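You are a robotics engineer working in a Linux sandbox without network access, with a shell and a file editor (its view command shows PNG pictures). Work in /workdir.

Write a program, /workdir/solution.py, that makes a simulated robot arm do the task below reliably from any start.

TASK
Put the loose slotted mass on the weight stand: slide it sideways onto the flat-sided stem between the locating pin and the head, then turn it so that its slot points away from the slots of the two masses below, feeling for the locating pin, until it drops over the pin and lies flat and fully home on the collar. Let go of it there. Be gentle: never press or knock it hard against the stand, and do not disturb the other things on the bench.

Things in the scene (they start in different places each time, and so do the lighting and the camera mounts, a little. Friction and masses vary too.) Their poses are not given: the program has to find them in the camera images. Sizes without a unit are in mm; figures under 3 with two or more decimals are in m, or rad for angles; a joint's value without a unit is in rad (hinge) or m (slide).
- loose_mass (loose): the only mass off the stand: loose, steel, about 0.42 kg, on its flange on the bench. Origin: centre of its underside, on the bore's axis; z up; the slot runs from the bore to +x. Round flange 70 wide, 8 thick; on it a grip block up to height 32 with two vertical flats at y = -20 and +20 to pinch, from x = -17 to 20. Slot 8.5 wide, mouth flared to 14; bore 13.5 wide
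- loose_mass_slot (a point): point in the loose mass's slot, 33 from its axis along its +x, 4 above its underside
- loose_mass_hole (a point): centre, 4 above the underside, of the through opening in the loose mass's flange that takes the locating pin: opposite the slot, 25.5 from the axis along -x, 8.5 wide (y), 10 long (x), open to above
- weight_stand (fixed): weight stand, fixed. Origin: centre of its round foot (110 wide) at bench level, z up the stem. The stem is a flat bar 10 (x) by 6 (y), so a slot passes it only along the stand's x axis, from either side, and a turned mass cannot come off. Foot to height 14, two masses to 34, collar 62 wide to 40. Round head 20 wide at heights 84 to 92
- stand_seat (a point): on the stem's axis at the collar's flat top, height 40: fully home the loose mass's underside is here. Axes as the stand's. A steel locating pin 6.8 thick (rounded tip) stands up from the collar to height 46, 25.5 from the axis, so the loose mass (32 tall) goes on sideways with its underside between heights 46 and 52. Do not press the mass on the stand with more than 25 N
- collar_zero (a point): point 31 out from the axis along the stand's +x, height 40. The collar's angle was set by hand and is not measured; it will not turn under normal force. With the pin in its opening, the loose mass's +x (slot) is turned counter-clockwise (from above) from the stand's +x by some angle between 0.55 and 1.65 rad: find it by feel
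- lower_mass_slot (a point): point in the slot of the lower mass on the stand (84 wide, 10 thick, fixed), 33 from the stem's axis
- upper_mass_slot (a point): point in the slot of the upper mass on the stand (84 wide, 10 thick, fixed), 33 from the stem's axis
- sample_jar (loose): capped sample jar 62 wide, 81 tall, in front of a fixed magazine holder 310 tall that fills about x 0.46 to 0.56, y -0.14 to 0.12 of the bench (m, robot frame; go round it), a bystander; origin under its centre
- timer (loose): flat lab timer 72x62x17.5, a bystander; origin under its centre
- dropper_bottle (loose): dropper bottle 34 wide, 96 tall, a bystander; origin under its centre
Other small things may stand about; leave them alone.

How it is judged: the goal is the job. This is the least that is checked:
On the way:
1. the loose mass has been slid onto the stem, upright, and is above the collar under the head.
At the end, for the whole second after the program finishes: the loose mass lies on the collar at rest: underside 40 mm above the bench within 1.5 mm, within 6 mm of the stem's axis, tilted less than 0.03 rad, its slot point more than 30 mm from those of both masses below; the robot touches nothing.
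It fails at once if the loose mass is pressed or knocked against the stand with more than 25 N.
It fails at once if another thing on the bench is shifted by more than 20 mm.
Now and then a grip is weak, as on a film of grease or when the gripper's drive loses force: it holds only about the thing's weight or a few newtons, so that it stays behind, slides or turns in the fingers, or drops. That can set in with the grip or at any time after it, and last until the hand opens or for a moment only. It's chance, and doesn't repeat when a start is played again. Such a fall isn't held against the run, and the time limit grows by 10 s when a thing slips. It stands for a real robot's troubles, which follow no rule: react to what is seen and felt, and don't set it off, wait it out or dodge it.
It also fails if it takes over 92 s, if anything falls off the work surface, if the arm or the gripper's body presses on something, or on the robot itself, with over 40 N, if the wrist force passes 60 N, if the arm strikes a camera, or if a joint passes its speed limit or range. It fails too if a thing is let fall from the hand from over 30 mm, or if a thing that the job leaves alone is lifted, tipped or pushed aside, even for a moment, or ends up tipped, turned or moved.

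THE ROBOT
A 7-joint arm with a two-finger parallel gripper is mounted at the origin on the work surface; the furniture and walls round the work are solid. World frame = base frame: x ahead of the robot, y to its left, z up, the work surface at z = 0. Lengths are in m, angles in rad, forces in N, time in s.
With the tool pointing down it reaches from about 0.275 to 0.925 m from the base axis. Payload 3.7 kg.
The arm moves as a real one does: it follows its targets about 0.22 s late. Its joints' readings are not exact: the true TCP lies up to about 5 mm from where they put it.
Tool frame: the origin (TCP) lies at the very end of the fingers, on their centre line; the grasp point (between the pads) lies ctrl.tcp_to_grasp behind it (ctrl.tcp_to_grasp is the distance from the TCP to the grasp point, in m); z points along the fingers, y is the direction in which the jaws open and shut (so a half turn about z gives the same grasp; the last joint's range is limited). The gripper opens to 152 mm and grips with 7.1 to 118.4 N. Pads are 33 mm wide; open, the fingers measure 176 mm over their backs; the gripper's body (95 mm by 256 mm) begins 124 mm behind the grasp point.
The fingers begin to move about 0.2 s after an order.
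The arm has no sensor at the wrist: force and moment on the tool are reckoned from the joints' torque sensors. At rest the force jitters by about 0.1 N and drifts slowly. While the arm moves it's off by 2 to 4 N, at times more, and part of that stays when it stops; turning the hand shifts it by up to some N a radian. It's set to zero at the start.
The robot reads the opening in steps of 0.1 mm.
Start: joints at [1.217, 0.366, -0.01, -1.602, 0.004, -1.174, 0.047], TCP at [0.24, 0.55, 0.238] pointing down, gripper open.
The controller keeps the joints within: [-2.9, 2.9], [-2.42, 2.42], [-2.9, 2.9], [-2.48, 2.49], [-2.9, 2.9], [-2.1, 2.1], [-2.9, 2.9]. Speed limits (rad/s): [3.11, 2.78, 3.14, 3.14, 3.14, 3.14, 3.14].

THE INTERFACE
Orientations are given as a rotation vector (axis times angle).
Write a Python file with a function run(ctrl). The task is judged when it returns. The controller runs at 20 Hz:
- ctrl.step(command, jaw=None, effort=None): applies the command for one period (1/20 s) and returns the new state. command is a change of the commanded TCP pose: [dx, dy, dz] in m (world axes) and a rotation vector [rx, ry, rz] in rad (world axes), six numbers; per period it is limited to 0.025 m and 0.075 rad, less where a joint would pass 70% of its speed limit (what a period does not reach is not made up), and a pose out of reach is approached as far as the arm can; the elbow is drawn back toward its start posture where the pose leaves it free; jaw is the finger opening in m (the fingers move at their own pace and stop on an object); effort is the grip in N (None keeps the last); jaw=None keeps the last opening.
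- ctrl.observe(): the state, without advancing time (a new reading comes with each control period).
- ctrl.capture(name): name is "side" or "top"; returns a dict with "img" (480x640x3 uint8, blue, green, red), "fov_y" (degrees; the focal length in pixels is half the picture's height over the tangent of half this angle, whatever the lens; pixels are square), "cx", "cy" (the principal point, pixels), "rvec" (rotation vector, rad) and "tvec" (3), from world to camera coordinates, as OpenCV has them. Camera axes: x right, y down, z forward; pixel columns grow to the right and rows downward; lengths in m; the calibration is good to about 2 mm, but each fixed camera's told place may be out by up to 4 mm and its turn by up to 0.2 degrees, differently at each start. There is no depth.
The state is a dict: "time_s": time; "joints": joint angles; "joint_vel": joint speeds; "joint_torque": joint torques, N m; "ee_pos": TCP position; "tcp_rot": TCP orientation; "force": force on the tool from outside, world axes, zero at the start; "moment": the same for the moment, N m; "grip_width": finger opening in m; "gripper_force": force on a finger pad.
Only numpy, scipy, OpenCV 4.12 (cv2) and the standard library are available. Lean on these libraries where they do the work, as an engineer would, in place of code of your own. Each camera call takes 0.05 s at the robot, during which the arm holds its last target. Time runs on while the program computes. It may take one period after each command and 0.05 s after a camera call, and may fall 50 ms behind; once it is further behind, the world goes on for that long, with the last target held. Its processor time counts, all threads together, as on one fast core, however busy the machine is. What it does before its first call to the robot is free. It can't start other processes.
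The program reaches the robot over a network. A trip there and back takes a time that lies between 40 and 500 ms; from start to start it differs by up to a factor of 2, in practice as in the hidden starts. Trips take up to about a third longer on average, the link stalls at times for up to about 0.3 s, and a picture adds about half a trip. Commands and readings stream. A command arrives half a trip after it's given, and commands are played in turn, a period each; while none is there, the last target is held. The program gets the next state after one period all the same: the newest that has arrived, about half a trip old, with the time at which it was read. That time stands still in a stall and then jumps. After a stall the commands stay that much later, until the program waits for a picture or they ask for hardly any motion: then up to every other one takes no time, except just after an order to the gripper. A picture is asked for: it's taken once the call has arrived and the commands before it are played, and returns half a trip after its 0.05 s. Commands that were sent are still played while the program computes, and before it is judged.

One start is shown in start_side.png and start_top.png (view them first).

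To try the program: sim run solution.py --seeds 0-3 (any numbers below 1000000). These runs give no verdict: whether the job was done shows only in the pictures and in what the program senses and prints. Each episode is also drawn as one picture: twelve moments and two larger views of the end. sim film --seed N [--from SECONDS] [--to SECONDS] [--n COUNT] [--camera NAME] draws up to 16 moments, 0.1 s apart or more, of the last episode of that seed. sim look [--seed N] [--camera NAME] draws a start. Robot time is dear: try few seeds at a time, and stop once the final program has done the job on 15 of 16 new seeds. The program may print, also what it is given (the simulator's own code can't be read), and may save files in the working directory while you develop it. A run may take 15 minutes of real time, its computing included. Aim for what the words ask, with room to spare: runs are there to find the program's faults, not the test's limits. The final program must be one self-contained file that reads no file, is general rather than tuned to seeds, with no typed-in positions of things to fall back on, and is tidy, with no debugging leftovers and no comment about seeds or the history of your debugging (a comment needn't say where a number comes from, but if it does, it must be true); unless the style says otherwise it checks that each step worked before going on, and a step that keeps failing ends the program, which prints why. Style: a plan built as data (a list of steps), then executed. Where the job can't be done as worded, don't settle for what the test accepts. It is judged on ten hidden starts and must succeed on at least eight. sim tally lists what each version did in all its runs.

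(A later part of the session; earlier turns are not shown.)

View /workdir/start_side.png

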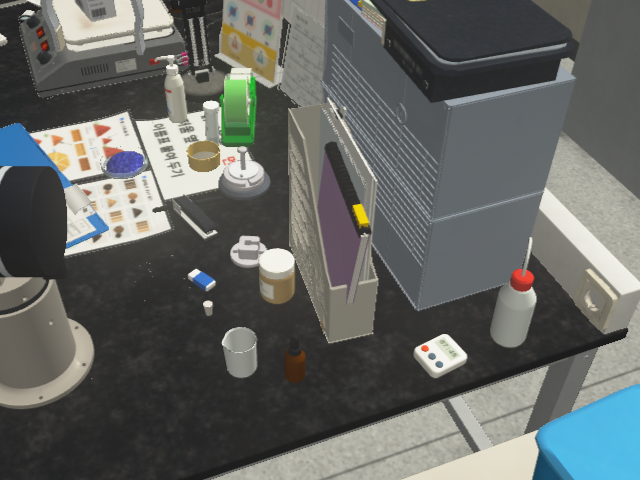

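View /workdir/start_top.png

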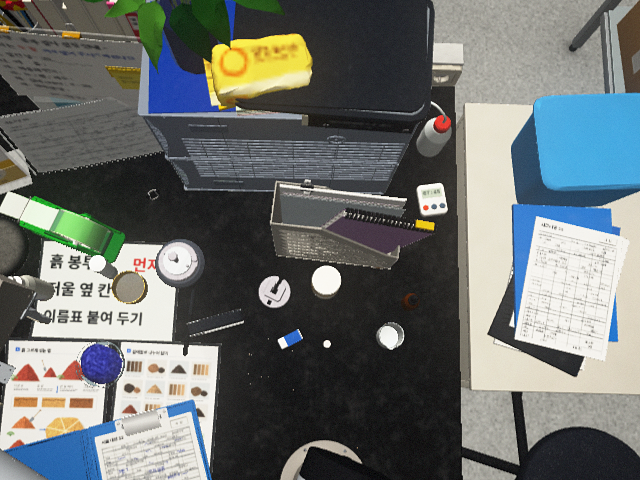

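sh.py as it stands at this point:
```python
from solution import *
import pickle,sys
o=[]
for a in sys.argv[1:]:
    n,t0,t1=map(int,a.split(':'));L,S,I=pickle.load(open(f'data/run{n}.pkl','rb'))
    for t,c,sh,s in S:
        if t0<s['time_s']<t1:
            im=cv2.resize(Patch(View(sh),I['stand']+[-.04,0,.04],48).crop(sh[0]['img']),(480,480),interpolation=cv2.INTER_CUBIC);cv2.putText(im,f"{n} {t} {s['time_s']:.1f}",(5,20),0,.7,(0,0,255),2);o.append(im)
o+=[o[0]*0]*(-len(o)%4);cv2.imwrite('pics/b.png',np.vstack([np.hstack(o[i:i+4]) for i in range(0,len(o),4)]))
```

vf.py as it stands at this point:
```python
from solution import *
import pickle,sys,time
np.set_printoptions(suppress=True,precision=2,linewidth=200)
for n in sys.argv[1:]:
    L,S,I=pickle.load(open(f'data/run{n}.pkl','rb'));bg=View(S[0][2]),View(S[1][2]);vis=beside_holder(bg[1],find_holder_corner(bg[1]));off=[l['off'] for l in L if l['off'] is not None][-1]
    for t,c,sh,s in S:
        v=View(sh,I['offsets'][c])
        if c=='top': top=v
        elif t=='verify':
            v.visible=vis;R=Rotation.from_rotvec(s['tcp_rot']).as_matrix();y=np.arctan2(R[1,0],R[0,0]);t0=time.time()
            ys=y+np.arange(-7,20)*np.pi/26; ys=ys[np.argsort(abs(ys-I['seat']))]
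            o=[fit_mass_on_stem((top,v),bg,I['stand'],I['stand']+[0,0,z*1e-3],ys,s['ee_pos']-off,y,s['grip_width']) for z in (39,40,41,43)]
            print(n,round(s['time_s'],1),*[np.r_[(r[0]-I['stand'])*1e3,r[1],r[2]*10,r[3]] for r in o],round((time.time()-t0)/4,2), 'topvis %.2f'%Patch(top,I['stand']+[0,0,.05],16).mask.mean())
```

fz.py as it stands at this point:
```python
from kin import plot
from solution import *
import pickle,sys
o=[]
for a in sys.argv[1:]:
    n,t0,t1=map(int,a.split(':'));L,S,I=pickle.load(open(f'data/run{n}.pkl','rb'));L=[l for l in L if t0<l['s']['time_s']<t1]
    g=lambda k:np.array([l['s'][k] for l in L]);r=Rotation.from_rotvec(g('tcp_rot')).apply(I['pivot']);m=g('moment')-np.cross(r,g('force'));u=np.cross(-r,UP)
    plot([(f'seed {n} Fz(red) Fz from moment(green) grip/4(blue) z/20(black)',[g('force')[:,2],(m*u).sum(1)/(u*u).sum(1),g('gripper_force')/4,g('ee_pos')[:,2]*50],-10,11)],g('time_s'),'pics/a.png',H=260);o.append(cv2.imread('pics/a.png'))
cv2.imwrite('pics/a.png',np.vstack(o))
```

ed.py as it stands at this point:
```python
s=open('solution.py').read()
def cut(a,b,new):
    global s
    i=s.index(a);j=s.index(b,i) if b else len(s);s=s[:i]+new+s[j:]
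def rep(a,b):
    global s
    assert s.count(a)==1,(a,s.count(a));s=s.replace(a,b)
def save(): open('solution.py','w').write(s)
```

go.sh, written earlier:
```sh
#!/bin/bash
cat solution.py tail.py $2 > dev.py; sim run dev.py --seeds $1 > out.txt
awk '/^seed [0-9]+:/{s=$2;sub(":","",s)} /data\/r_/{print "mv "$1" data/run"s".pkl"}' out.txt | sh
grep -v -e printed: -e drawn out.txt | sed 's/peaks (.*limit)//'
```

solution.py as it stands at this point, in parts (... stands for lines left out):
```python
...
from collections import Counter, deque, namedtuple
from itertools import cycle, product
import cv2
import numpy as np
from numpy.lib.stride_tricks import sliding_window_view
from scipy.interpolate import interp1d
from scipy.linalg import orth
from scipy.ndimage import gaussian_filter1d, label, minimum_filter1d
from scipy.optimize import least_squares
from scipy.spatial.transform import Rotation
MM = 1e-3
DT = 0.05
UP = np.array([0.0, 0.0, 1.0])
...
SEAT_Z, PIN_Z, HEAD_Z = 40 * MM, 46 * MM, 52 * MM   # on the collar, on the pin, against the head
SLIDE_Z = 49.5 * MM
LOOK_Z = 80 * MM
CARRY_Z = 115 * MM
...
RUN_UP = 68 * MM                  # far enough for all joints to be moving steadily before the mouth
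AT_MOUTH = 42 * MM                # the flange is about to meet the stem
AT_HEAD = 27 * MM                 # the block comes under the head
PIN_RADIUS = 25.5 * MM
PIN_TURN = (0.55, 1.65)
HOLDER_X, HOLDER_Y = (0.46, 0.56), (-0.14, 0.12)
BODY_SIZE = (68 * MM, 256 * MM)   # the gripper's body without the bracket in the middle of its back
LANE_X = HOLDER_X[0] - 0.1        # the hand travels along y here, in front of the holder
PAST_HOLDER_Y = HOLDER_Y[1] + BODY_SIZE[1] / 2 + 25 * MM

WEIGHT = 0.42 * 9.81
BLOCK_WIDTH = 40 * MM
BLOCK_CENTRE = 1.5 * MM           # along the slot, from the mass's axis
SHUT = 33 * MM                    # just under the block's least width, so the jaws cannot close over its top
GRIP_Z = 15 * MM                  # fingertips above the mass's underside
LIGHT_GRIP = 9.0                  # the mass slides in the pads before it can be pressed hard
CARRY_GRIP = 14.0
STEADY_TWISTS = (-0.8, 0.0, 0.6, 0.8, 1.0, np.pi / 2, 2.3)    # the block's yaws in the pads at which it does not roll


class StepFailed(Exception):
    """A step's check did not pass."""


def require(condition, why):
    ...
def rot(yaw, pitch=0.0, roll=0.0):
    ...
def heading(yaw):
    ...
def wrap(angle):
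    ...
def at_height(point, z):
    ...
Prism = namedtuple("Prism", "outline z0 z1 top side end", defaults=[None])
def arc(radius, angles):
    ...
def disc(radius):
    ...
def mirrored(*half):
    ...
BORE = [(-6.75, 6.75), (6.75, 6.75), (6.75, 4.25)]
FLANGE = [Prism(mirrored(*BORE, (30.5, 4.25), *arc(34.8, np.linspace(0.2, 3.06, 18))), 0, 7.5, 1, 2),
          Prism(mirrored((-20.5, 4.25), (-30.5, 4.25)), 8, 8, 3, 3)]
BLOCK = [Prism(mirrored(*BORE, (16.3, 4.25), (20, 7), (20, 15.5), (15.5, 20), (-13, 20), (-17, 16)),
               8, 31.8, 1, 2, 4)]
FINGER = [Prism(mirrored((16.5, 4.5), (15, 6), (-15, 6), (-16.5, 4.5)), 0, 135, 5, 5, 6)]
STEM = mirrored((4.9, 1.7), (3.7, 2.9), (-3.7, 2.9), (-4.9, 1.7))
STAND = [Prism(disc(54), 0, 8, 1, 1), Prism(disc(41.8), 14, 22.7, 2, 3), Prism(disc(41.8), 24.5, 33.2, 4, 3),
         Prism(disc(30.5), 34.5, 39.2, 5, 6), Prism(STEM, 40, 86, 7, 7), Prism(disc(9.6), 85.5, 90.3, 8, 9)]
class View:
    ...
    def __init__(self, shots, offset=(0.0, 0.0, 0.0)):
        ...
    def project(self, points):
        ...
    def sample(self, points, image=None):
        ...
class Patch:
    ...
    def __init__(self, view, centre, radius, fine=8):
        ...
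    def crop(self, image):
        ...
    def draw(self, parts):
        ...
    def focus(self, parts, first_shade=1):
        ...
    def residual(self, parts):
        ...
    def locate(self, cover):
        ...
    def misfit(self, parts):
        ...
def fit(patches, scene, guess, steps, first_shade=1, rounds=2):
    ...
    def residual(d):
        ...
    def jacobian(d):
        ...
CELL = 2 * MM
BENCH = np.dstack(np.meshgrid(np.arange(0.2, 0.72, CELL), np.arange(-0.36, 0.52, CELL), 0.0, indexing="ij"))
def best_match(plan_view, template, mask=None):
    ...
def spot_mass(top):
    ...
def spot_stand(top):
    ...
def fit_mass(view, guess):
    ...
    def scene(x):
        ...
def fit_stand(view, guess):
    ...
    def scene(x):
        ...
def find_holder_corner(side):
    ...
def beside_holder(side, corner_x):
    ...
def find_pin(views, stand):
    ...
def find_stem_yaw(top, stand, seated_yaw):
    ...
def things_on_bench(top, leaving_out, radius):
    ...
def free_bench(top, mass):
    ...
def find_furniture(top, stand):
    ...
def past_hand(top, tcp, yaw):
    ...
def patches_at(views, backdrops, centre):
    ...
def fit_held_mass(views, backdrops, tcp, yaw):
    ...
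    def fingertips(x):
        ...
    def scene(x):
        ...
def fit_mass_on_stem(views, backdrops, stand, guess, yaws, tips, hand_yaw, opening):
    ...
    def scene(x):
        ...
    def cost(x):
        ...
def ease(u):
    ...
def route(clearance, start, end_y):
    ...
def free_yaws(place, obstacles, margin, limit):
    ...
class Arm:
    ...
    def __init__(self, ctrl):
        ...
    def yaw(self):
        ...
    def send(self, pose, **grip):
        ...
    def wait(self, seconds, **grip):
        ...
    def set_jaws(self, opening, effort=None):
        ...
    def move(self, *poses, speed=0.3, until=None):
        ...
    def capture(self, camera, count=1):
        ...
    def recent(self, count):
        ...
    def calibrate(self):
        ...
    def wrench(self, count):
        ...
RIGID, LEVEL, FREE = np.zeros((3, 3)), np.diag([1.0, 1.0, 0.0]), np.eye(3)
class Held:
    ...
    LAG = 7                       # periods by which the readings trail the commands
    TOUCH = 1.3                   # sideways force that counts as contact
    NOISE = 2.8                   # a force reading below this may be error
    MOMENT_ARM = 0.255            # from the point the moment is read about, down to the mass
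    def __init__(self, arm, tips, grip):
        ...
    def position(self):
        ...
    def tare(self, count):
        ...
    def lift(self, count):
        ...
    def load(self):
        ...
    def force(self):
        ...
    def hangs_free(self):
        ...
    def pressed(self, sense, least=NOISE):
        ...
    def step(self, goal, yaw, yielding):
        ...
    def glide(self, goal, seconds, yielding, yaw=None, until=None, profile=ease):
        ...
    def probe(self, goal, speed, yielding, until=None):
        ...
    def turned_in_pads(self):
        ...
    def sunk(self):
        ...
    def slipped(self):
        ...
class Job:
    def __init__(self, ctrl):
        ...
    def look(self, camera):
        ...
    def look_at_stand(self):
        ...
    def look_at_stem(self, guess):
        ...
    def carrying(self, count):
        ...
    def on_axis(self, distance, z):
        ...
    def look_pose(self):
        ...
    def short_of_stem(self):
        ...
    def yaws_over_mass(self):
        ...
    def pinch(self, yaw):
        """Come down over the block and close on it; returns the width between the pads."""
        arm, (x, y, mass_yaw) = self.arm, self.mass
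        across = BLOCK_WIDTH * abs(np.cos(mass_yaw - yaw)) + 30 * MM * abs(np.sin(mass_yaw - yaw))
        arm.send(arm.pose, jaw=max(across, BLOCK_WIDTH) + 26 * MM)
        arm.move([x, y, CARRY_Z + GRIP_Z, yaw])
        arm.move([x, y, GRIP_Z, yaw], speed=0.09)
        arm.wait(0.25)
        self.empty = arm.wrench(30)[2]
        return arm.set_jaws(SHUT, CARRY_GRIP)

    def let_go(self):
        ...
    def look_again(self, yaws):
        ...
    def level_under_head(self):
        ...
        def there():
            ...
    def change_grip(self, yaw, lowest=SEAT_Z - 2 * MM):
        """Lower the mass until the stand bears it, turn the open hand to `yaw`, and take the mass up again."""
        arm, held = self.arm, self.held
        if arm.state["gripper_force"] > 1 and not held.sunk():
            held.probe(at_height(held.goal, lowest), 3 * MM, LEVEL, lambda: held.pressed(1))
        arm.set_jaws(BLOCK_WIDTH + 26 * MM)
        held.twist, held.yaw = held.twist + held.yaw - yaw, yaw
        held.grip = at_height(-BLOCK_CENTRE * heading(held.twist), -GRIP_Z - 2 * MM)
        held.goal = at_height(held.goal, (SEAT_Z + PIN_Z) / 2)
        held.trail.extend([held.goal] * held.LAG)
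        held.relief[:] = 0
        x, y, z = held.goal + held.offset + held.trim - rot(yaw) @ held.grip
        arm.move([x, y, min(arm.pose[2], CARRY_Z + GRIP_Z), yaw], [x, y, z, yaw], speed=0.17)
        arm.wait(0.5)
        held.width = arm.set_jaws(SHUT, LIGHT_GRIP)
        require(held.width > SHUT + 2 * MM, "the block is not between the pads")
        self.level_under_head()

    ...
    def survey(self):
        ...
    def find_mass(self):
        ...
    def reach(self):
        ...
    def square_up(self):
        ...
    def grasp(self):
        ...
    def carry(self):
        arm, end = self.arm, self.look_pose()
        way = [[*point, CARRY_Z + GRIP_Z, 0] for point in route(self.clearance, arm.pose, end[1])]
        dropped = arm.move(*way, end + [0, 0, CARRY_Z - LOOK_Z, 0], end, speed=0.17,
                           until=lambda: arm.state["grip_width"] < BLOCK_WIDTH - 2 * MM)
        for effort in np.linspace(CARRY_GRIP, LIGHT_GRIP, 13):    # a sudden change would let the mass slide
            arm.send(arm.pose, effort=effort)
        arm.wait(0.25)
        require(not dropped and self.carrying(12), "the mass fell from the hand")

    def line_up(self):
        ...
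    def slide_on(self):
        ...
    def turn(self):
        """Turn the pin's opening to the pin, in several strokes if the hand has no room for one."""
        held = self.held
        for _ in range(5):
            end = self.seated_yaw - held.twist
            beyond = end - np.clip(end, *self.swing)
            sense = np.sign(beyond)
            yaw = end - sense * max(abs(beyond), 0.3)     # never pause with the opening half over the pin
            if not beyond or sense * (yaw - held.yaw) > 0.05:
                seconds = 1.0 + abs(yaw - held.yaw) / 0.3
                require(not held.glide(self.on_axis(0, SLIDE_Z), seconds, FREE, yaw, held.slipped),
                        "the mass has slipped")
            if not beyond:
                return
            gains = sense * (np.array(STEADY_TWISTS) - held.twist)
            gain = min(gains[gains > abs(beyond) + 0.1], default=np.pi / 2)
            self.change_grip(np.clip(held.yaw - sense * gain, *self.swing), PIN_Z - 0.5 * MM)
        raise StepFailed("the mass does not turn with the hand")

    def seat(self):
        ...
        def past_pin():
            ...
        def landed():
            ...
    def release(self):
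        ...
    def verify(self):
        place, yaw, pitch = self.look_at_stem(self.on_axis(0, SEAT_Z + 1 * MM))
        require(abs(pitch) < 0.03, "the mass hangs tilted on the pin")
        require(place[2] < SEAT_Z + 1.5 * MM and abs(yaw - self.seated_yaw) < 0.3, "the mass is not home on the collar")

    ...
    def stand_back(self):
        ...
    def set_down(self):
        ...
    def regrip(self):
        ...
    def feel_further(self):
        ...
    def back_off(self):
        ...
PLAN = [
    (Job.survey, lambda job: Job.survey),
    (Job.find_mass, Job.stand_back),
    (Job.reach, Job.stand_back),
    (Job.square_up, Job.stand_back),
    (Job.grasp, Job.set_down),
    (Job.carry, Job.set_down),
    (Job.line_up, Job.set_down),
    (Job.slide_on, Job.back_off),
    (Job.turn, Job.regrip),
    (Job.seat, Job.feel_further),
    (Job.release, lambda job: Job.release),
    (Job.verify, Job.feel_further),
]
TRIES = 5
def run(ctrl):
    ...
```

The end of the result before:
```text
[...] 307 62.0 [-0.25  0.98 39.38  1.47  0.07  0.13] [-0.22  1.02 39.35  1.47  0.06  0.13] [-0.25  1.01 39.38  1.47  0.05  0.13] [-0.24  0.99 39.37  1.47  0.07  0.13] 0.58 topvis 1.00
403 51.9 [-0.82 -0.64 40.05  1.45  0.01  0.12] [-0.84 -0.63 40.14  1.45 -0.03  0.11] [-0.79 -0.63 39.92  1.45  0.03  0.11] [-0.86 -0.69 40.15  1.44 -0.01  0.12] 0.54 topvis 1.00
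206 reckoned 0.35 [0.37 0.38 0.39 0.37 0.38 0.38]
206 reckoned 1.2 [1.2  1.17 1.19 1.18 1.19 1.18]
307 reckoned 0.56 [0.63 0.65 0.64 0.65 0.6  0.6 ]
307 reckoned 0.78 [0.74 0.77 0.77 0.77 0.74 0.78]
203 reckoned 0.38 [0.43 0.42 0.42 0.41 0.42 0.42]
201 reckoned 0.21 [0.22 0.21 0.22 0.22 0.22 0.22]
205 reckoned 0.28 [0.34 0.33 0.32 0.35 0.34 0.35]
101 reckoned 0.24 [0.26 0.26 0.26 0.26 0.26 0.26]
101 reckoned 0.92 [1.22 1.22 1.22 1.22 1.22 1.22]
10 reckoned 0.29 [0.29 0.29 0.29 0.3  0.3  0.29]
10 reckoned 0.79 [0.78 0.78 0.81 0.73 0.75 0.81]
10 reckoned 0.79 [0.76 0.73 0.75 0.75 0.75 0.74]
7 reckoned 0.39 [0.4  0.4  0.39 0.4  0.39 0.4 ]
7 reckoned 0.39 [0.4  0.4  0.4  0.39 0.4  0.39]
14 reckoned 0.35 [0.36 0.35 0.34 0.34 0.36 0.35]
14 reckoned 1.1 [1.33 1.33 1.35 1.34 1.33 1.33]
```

```bash
cd /workdir && awk 'length>120{print FILENAME": "FNR}' solution.py; md5sum solution.py; ./go.sh 400; ./go.sh 510; ./go.sh 522
```

```text
45c4e8f0cfe8709a218ce4cac467825b  solution.py
seed 400: ran (48.38 s, 3.36 s of it while the program computed)
  : {'wrist_N': 22.03, 'joint_speed': 0.25}
      held: mass-tcp [ -0.03   3.58 -15.07] ahead -5.6 pitch 0.025 misfit 0.26
      on stem [ 1.38 -0.85 39.74] guess [ 0.  0. 41.] yaw 0.49 reckoned 0.50 pitch 0.002 misfit 0.16 width 56.0 hand 0.50
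    The mass is seated on the collar.
    data/r_443130.pkl stand [474.21 299.01] yaw -0.19 seat 0.50 swing [-2.1  2.1] wall 0.630 pivot [-50.15  58.25  43.03]
    reach 5.4; square_up 12.0; grasp 18.7; carry 21.4; line_up 25.0; slide_on 35.0 Fxy 0.2 Fz -0.0..0.1 end [-0.56  0.11 49.5 ] doff [0. 0. 0.]
    turn 38.3 Fxy 7.2 Fz -0.6..4.0 end [ 0.45 -0.08 49.58] doff [-0.05  0.04  0.  ]
    seat 42.4 Fxy 4.6 Fz -0.9..6.0 end [ 0.45 -0.1  41.12] doff [ 0.88 -1.02  0.  ]
    release 46.0 Fxy 3.3 Fz 0.4..7.5 end [-59.11  98.63 225.87] doff [0. 0. 0.]
1 run
seed 510: ran (57.33 s, 3.88 s of it while the program computed)
  : {'wrist_N': 23.66, 'joint_speed': 0.21}
      held: mass-tcp [  1.63   5.91 -14.24] ahead 1.0 pitch 0.005 misfit 0.19
      on stem [ 0.44  0.68 51.28] guess [-0.92  0.88 51.87] yaw 0.65 reckoned 0.63 pitch -0.006 misfit 0.15 width 47.1 hand -0.37
      on stem [-1.02 -1.16 39.84] guess [ 0.  0. 41.] yaw 1.50 reckoned 1.52 pitch 0.028 misfit 0.18 width 63.1 hand 0.51
    The mass is seated on the collar.
    data/r_508749.pkl stand [511.05 288.59] yaw 0.01 seat 1.52 swing [-0.84  0.63] wall 0.626 pivot [ -23.45 -109.28  147.16]
    reach 5.8; grasp 11.9; carry 14.5; line_up 18.4; slide_on 28.4 Fxy 0.2 Fz -0.1..0.2 end [-0.5   0.   49.51] doff [0. 0. 0.]
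    turn 31.5 Fxy 6.8 Fz -0.1..3.9 end [ 0.38  0.08 49.61] doff [0. 0. 0.]
    change_grip 40.0 Fxy 4.4 Fz -10.5..6.5 end [-0.92  0.88 51.87] doff [0. 0. 0.]
    turn 44.9 Fxy 1.3 Fz -1.3..0.2 end [ 0.12  0.08 49.61] doff [0.13 0.21 0.  ]
    seat 51.1 Fxy 9.0 Fz -2.7..9.9 end [ 0.68  0.94 40.09] doff [-0.9 -1.1  0. ]
    release 54.8 Fxy 7.9 Fz 1.5..11.4 end [-64.88  94.81 219.11] doff [0. 0. 0.]
1 run
seed 522: ran (68.71 s, 4.29 s of it while the program computed)
  : {'wrist_N': 20.93, 'joint_speed': 0.19}
    grasp failed at 11.8 s: the mass stayed behind
      held: mass-tcp [  0.89   3.59 -25.26] ahead -2.4 pitch -0.018 misfit 0.12
    line_up failed at 23.8 s: the mass has slipped in the fingers
      held: mass-tcp [  0.5   3.9 -15.2] ahead -2.9 pitch -0.010 misfit 0.13
      on stem [ 0.41 -0.1  39.84] guess [ 0.  0. 41.] yaw 0.53 reckoned 0.55 pitch -0.006 misfit 0.11 width 56.0 hand 0.55
    The mass is seated on the collar.
    data/r_011524.pkl stand [452.48 301.96] yaw -0.33 seat 0.55 swing [-2.1  2.1] wall 0.628 pivot [-26.88  20.98  24.64]
    reach 5.6; grasp 11.8; set_down 13.0; grasp 20.8; carry 23.4; set_down 30.8; grasp 37.6; carry 40.2; line_up 43.9; slide_on 54.1 Fxy 1.8 Fz -0.0..0.1 end [-0.76  0.23 49.51] doff [0.2 0.6 0. ]
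    turn 58.1 Fxy 3.2 Fz -0.5..0.0 end [ 0.2  -0.11 49.58] doff [0. 0. 0.]
    seat 62.6 Fxy 5.6 Fz -0.0..3.5 end [ 0.08  0.02 40.68] doff [0. 0. 0.]
    release 66.3 Fxy 1.4 Fz 0.1..6.9 end [-58.97  98.6  226.24] doff [0. 0. 0.]
1 run
```

```bash
cd /workdir && python3 sh.py 510:54:58 400:45:50; python3 vf.py 510 400; python3 fz.py 522:17:26; python3 - <<'E'
import pickle,numpy as np
np.set_printoptions(suppress=True,precision=1,linewidth=200)
L,S,J=pickle.load(open('data/run522.pkl','rb'))
for i,l in enumerate(L):
    t=l['s']['time_s']
    if 22.3<t<23.8: print('%.2f'%t,l['tag'],l['k'],'w %.1f'%(l['s']['grip_width']*1e3),'%.1f'%l['s']['gripper_force'],'z %.1f'%(l['s']['ee_pos'][2]*1e3),l['s']['force'])
E
```

View /workdir/pics/b.png

View /workdir/pics/a.png

```text
510 55.3 [-0.9  -0.76 39.56  1.5   0.23  0.18] [-0.72 -0.22 39.2   1.5   0.19  0.18] [-1.02 -1.16 39.84  1.5   0.28  0.18] [-1.27 -1.58 40.18  1.49  0.28  0.18] 0.53 topvis 1.00
400 46.4 [ 1.39 -0.85 39.69  0.49  0.04  0.16] [ 1.35 -0.88 39.74  0.49  0.03  0.16] [ 1.38 -0.85 39.74  0.49  0.02  0.16] [ 1.34 -0.91 39.78  0.49  0.03  0.16] 0.52 topvis 1.00
22.36 carry {} w 39.9 14.0 z 120.6 [ 0.8 -0.7 -4.8]
22.39 carry {} w 39.9 14.0 z 117.5 [ 2.   0.3 -3.6]
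22.45 carry {} w 39.9 14.0 z 112.4 [ 1.8 -1.4 -5.2]
22.50 carry {} w 39.9 14.0 z 108.5 [ 3.6  1.7 -3.1]
22.55 carry {} w 39.9 14.0 z 104.7 [ 2.7  1.2 -4.6]
22.60 carry {'effort': np.float64(14.0)} w 39.9 14.0 z 101.6 [ 1.1  0.3 -5.9]
22.65 carry {'effort': np.float64(13.583333333333334)} w 39.9 14.0 z 99.4 [ 2.6  0.1 -4.7]
22.70 carry {'effort': np.float64(13.166666666666666)} w 39.9 14.0 z 98.1 [ 3.3 -0.5 -5.5]
22.74 carry {'effort': np.float64(12.75)} w 39.9 13.6 z 97.5 [ 2.9 -1.3 -5.8]
22.80 carry {'effort': np.float64(12.333333333333334)} w 39.9 13.2 z 97.1 [ 4.3 -0.1 -5.2]
22.85 carry {'effort': np.float64(11.916666666666666)} w 39.9 12.7 z 96.9 [ 2.6 -0.8 -4.8]
22.90 carry {'effort': np.float64(11.5)} w 39.9 12.3 z 96.8 [ 1.8 -0.2 -5.9]
22.95 carry {'effort': np.float64(11.083333333333332)} w 39.9 11.9 z 96.6 [ 2.5  0.5 -5.8]
23.00 carry {'effort': np.float64(10.666666666666666)} w 39.9 11.5 z 96.5 [ 1.8  0.2 -4.5]
23.05 carry {'effort': np.float64(10.25)} w 39.9 11.1 z 96.3 [ 1.2  0.9 -4. ]
23.10 carry {'effort': np.float64(9.833333333333332)} w 39.9 10.7 z 96.1 [ 2.2  0.8 -3.4]
23.15 carry {'effort': np.float64(9.416666666666666)} w 39.9 10.2 z 95.9 [ 1.9  0.6 -3.4]
23.20 carry {'effort': np.float64(9.0)} w 39.9 9.8 z 95.8 [ 0.8  0.5 -3.2]
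23.25 carry {} w 39.9 9.4 z 95.6 [ 1.2  0.9 -2.9]
23.30 carry {} w 39.9 9.0 z 95.5 [ 1.   0.9 -3.4]
23.35 carry {} w 39.9 9.0 z 95.4 [ 0.4  0.8 -3.3]
23.40 carry {} w 39.9 9.0 z 95.3 [ 0.9  0.6 -3.4]
23.45 carry {} w 39.9 9.0 z 95.2 [0.9 0.5 0.8]
```

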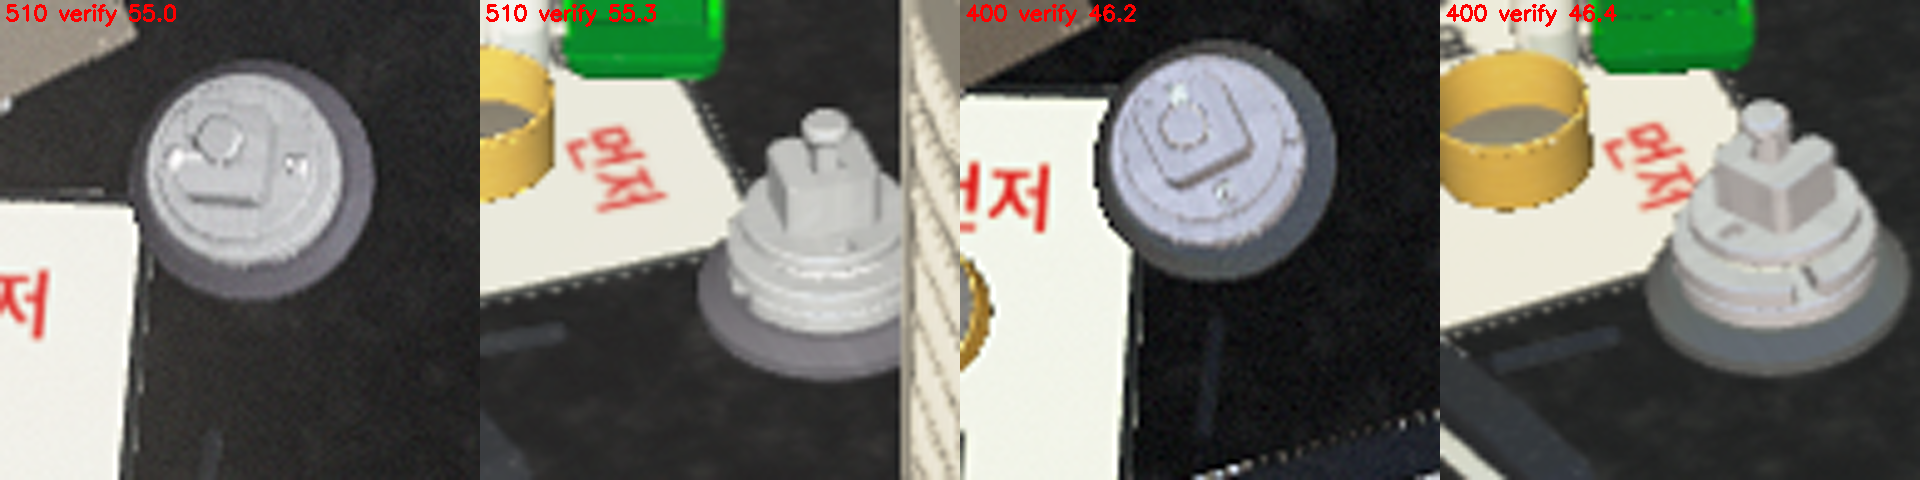

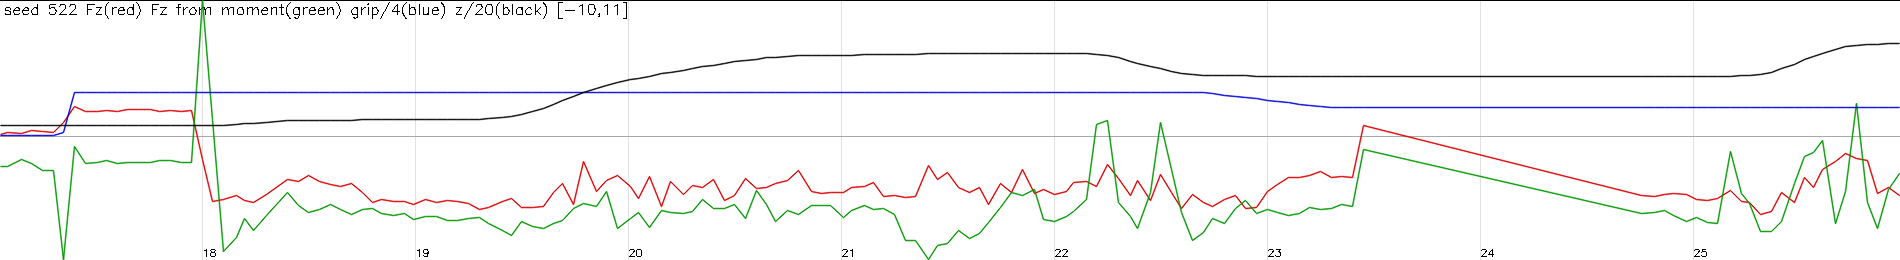

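```bash
cd /workdir && python3 - <<'E'
from ed import *
import ed
cut("LIGHT_GRIP = 9.0","STEADY_TWISTS","LIGHT_GRIP = 9.0                  # bears the mass, which yet slides in the pads before it can be pressed hard\n")
cut("        for effort in np.linspace(CARRY_GRIP","        require(not dropped","        arm.wait(0.9)\n")
ed.s=ed.s.replace("CARRY_GRIP","LIGHT_GRIP")
rep('require(abs(pitch) < 0.03, "the mass hangs tilted on the pin")','require(abs(pitch) < 0.05, "the mass hangs tilted on the pin")    # the pin tips it by about 0.1')
save()
E
awk 'length>120{print FILENAME": "FNR}' solution.py; md5sum solution.py | tee final.md5; ./go.sh 600-603 | tee f1.txt
```

```text
841c4f90906028ebf41b35f7179c195e  solution.py
seed 600: stopped at 18.87 s: the arm or the gripper's body pressed on something with over 40 N (gripper body/arm wrist3 on magazine_holder_c6) (18.87 s, 2.6 s of it while the program computed)
  : {'wrist_N': 42.44, 'joint_speed': 0.23}
      held: mass-tcp [ -1.14   1.53 -14.35] ahead -0.4 pitch -0.011 misfit 0.14
    data/r_832361.pkl stand [469.62 248.38] yaw 0.63 seat 1.96 swing [-2.1  2.1] wall 0.622 pivot [  -2.52   30.04 -209.69]
    reach 5.3; grasp 11.2; carry 14.8; line_up 18.8;
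seed 601: stopped at 20.42 s: the arm or the gripper's body pressed on something with over 40 N (gripper body/arm wrist3 on magazine_holder_c6) (20.42 s, 2.62 s of it while the program computed)
  : {'wrist_N': 43.59, 'joint_speed': 0.4}
      held: mass-tcp [ -2.06  -0.72 -13.44] ahead -0.5 pitch 0.010 misfit 0.18
    data/r_796611.pkl stand [536.23 246.17] yaw 0.29 seat 1.86 swing [-0.45  0.39] wall 0.622 pivot [-59.18  91.47  25.35]
    reach 6.4; grasp 12.2; carry 17.3; line_up 20.4;
seed 602: ran (46.29 s, 2.98 s of it while the program computed)
  : {'wrist_N': 12.95, 'joint_speed': 0.4}
      held: mass-tcp [ -1.38   6.84 -13.08] ahead -6.6 pitch -0.009 misfit 0.15
      on stem [ 0.77  0.71 40.08] guess [ 0.  0. 41.] yaw 1.32 reckoned 1.33 pitch -0.011 misfit 0.11 width 56.0 hand 1.33
    The mass is seated on the collar.
    data/r_454310.pkl stand [483.16 325.61] yaw 0.19 seat 1.33 swing [-2.1  2.1] wall 0.630 pivot [ 63.55 -34.23 115.69]
    reach 6.3; grasp 12.0; carry 17.1; line_up 20.9; slide_on 30.8 Fxy 0.6 Fz -0.2..0.2 end [-0.57 -0.07 49.5 ] doff [0. 0. 0.]
    turn 35.7 Fxy 10.6 Fz -1.1..5.0 end [ 1.08 -0.62 49.54] doff [-0.04 -0.    0.  ]
    seat 40.2 Fxy 5.4 Fz -2.1..4.7 end [ 0.08  0.08 40.66] doff [0. 0. 0.]
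    release 44.0 Fxy 2.8 Fz 0.5..11.5 end [-59.28  99.09 228.67] doff [0. 0. 0.]
seed 603: ran (42.43 s, 2.68 s of it while the program computed)
  : {'wrist_N': 14.42, 'joint_speed': 0.2}
      held: mass-tcp [  0.61   5.66 -14.7 ] ahead -2.9 pitch -0.007 misfit 0.13
      on stem [-0.04 -0.52 39.98] guess [ 0.  0. 41.] yaw 0.84 reckoned 0.86 pitch -0.003 misfit 0.12 width 56.0 hand 0.86
    The mass is seated on the collar.
    data/r_588205.pkl stand [472.18 282.22] yaw 0.03 seat 0.86 swing [-2.1  2.1] wall 0.628 pivot [-108.19  126.19 -141.66]
    reach 5.5; grasp 11.3; carry 13.9; line_up 17.6; slide_on 27.5 Fxy 0.5 Fz -0.1..0.2 end [-0.83 -0.02 49.51] doff [0. 0. 0.]
    turn 31.3 Fxy 0.8 Fz -0.1..0.3 end [ 0.2  -0.07 49.61] doff [0. 0. 0.]
    seat 36.4 Fxy 2.5 Fz -0.3..3.3 end [ 0.04  0.03 39.86] doff [ 0.04 -0.02  0.  ]
    release 40.1 Fxy 1.4 Fz 0.5..6.2 end [-59.01  98.46 225.98] doff [0. 0. 0.]
4 run
```

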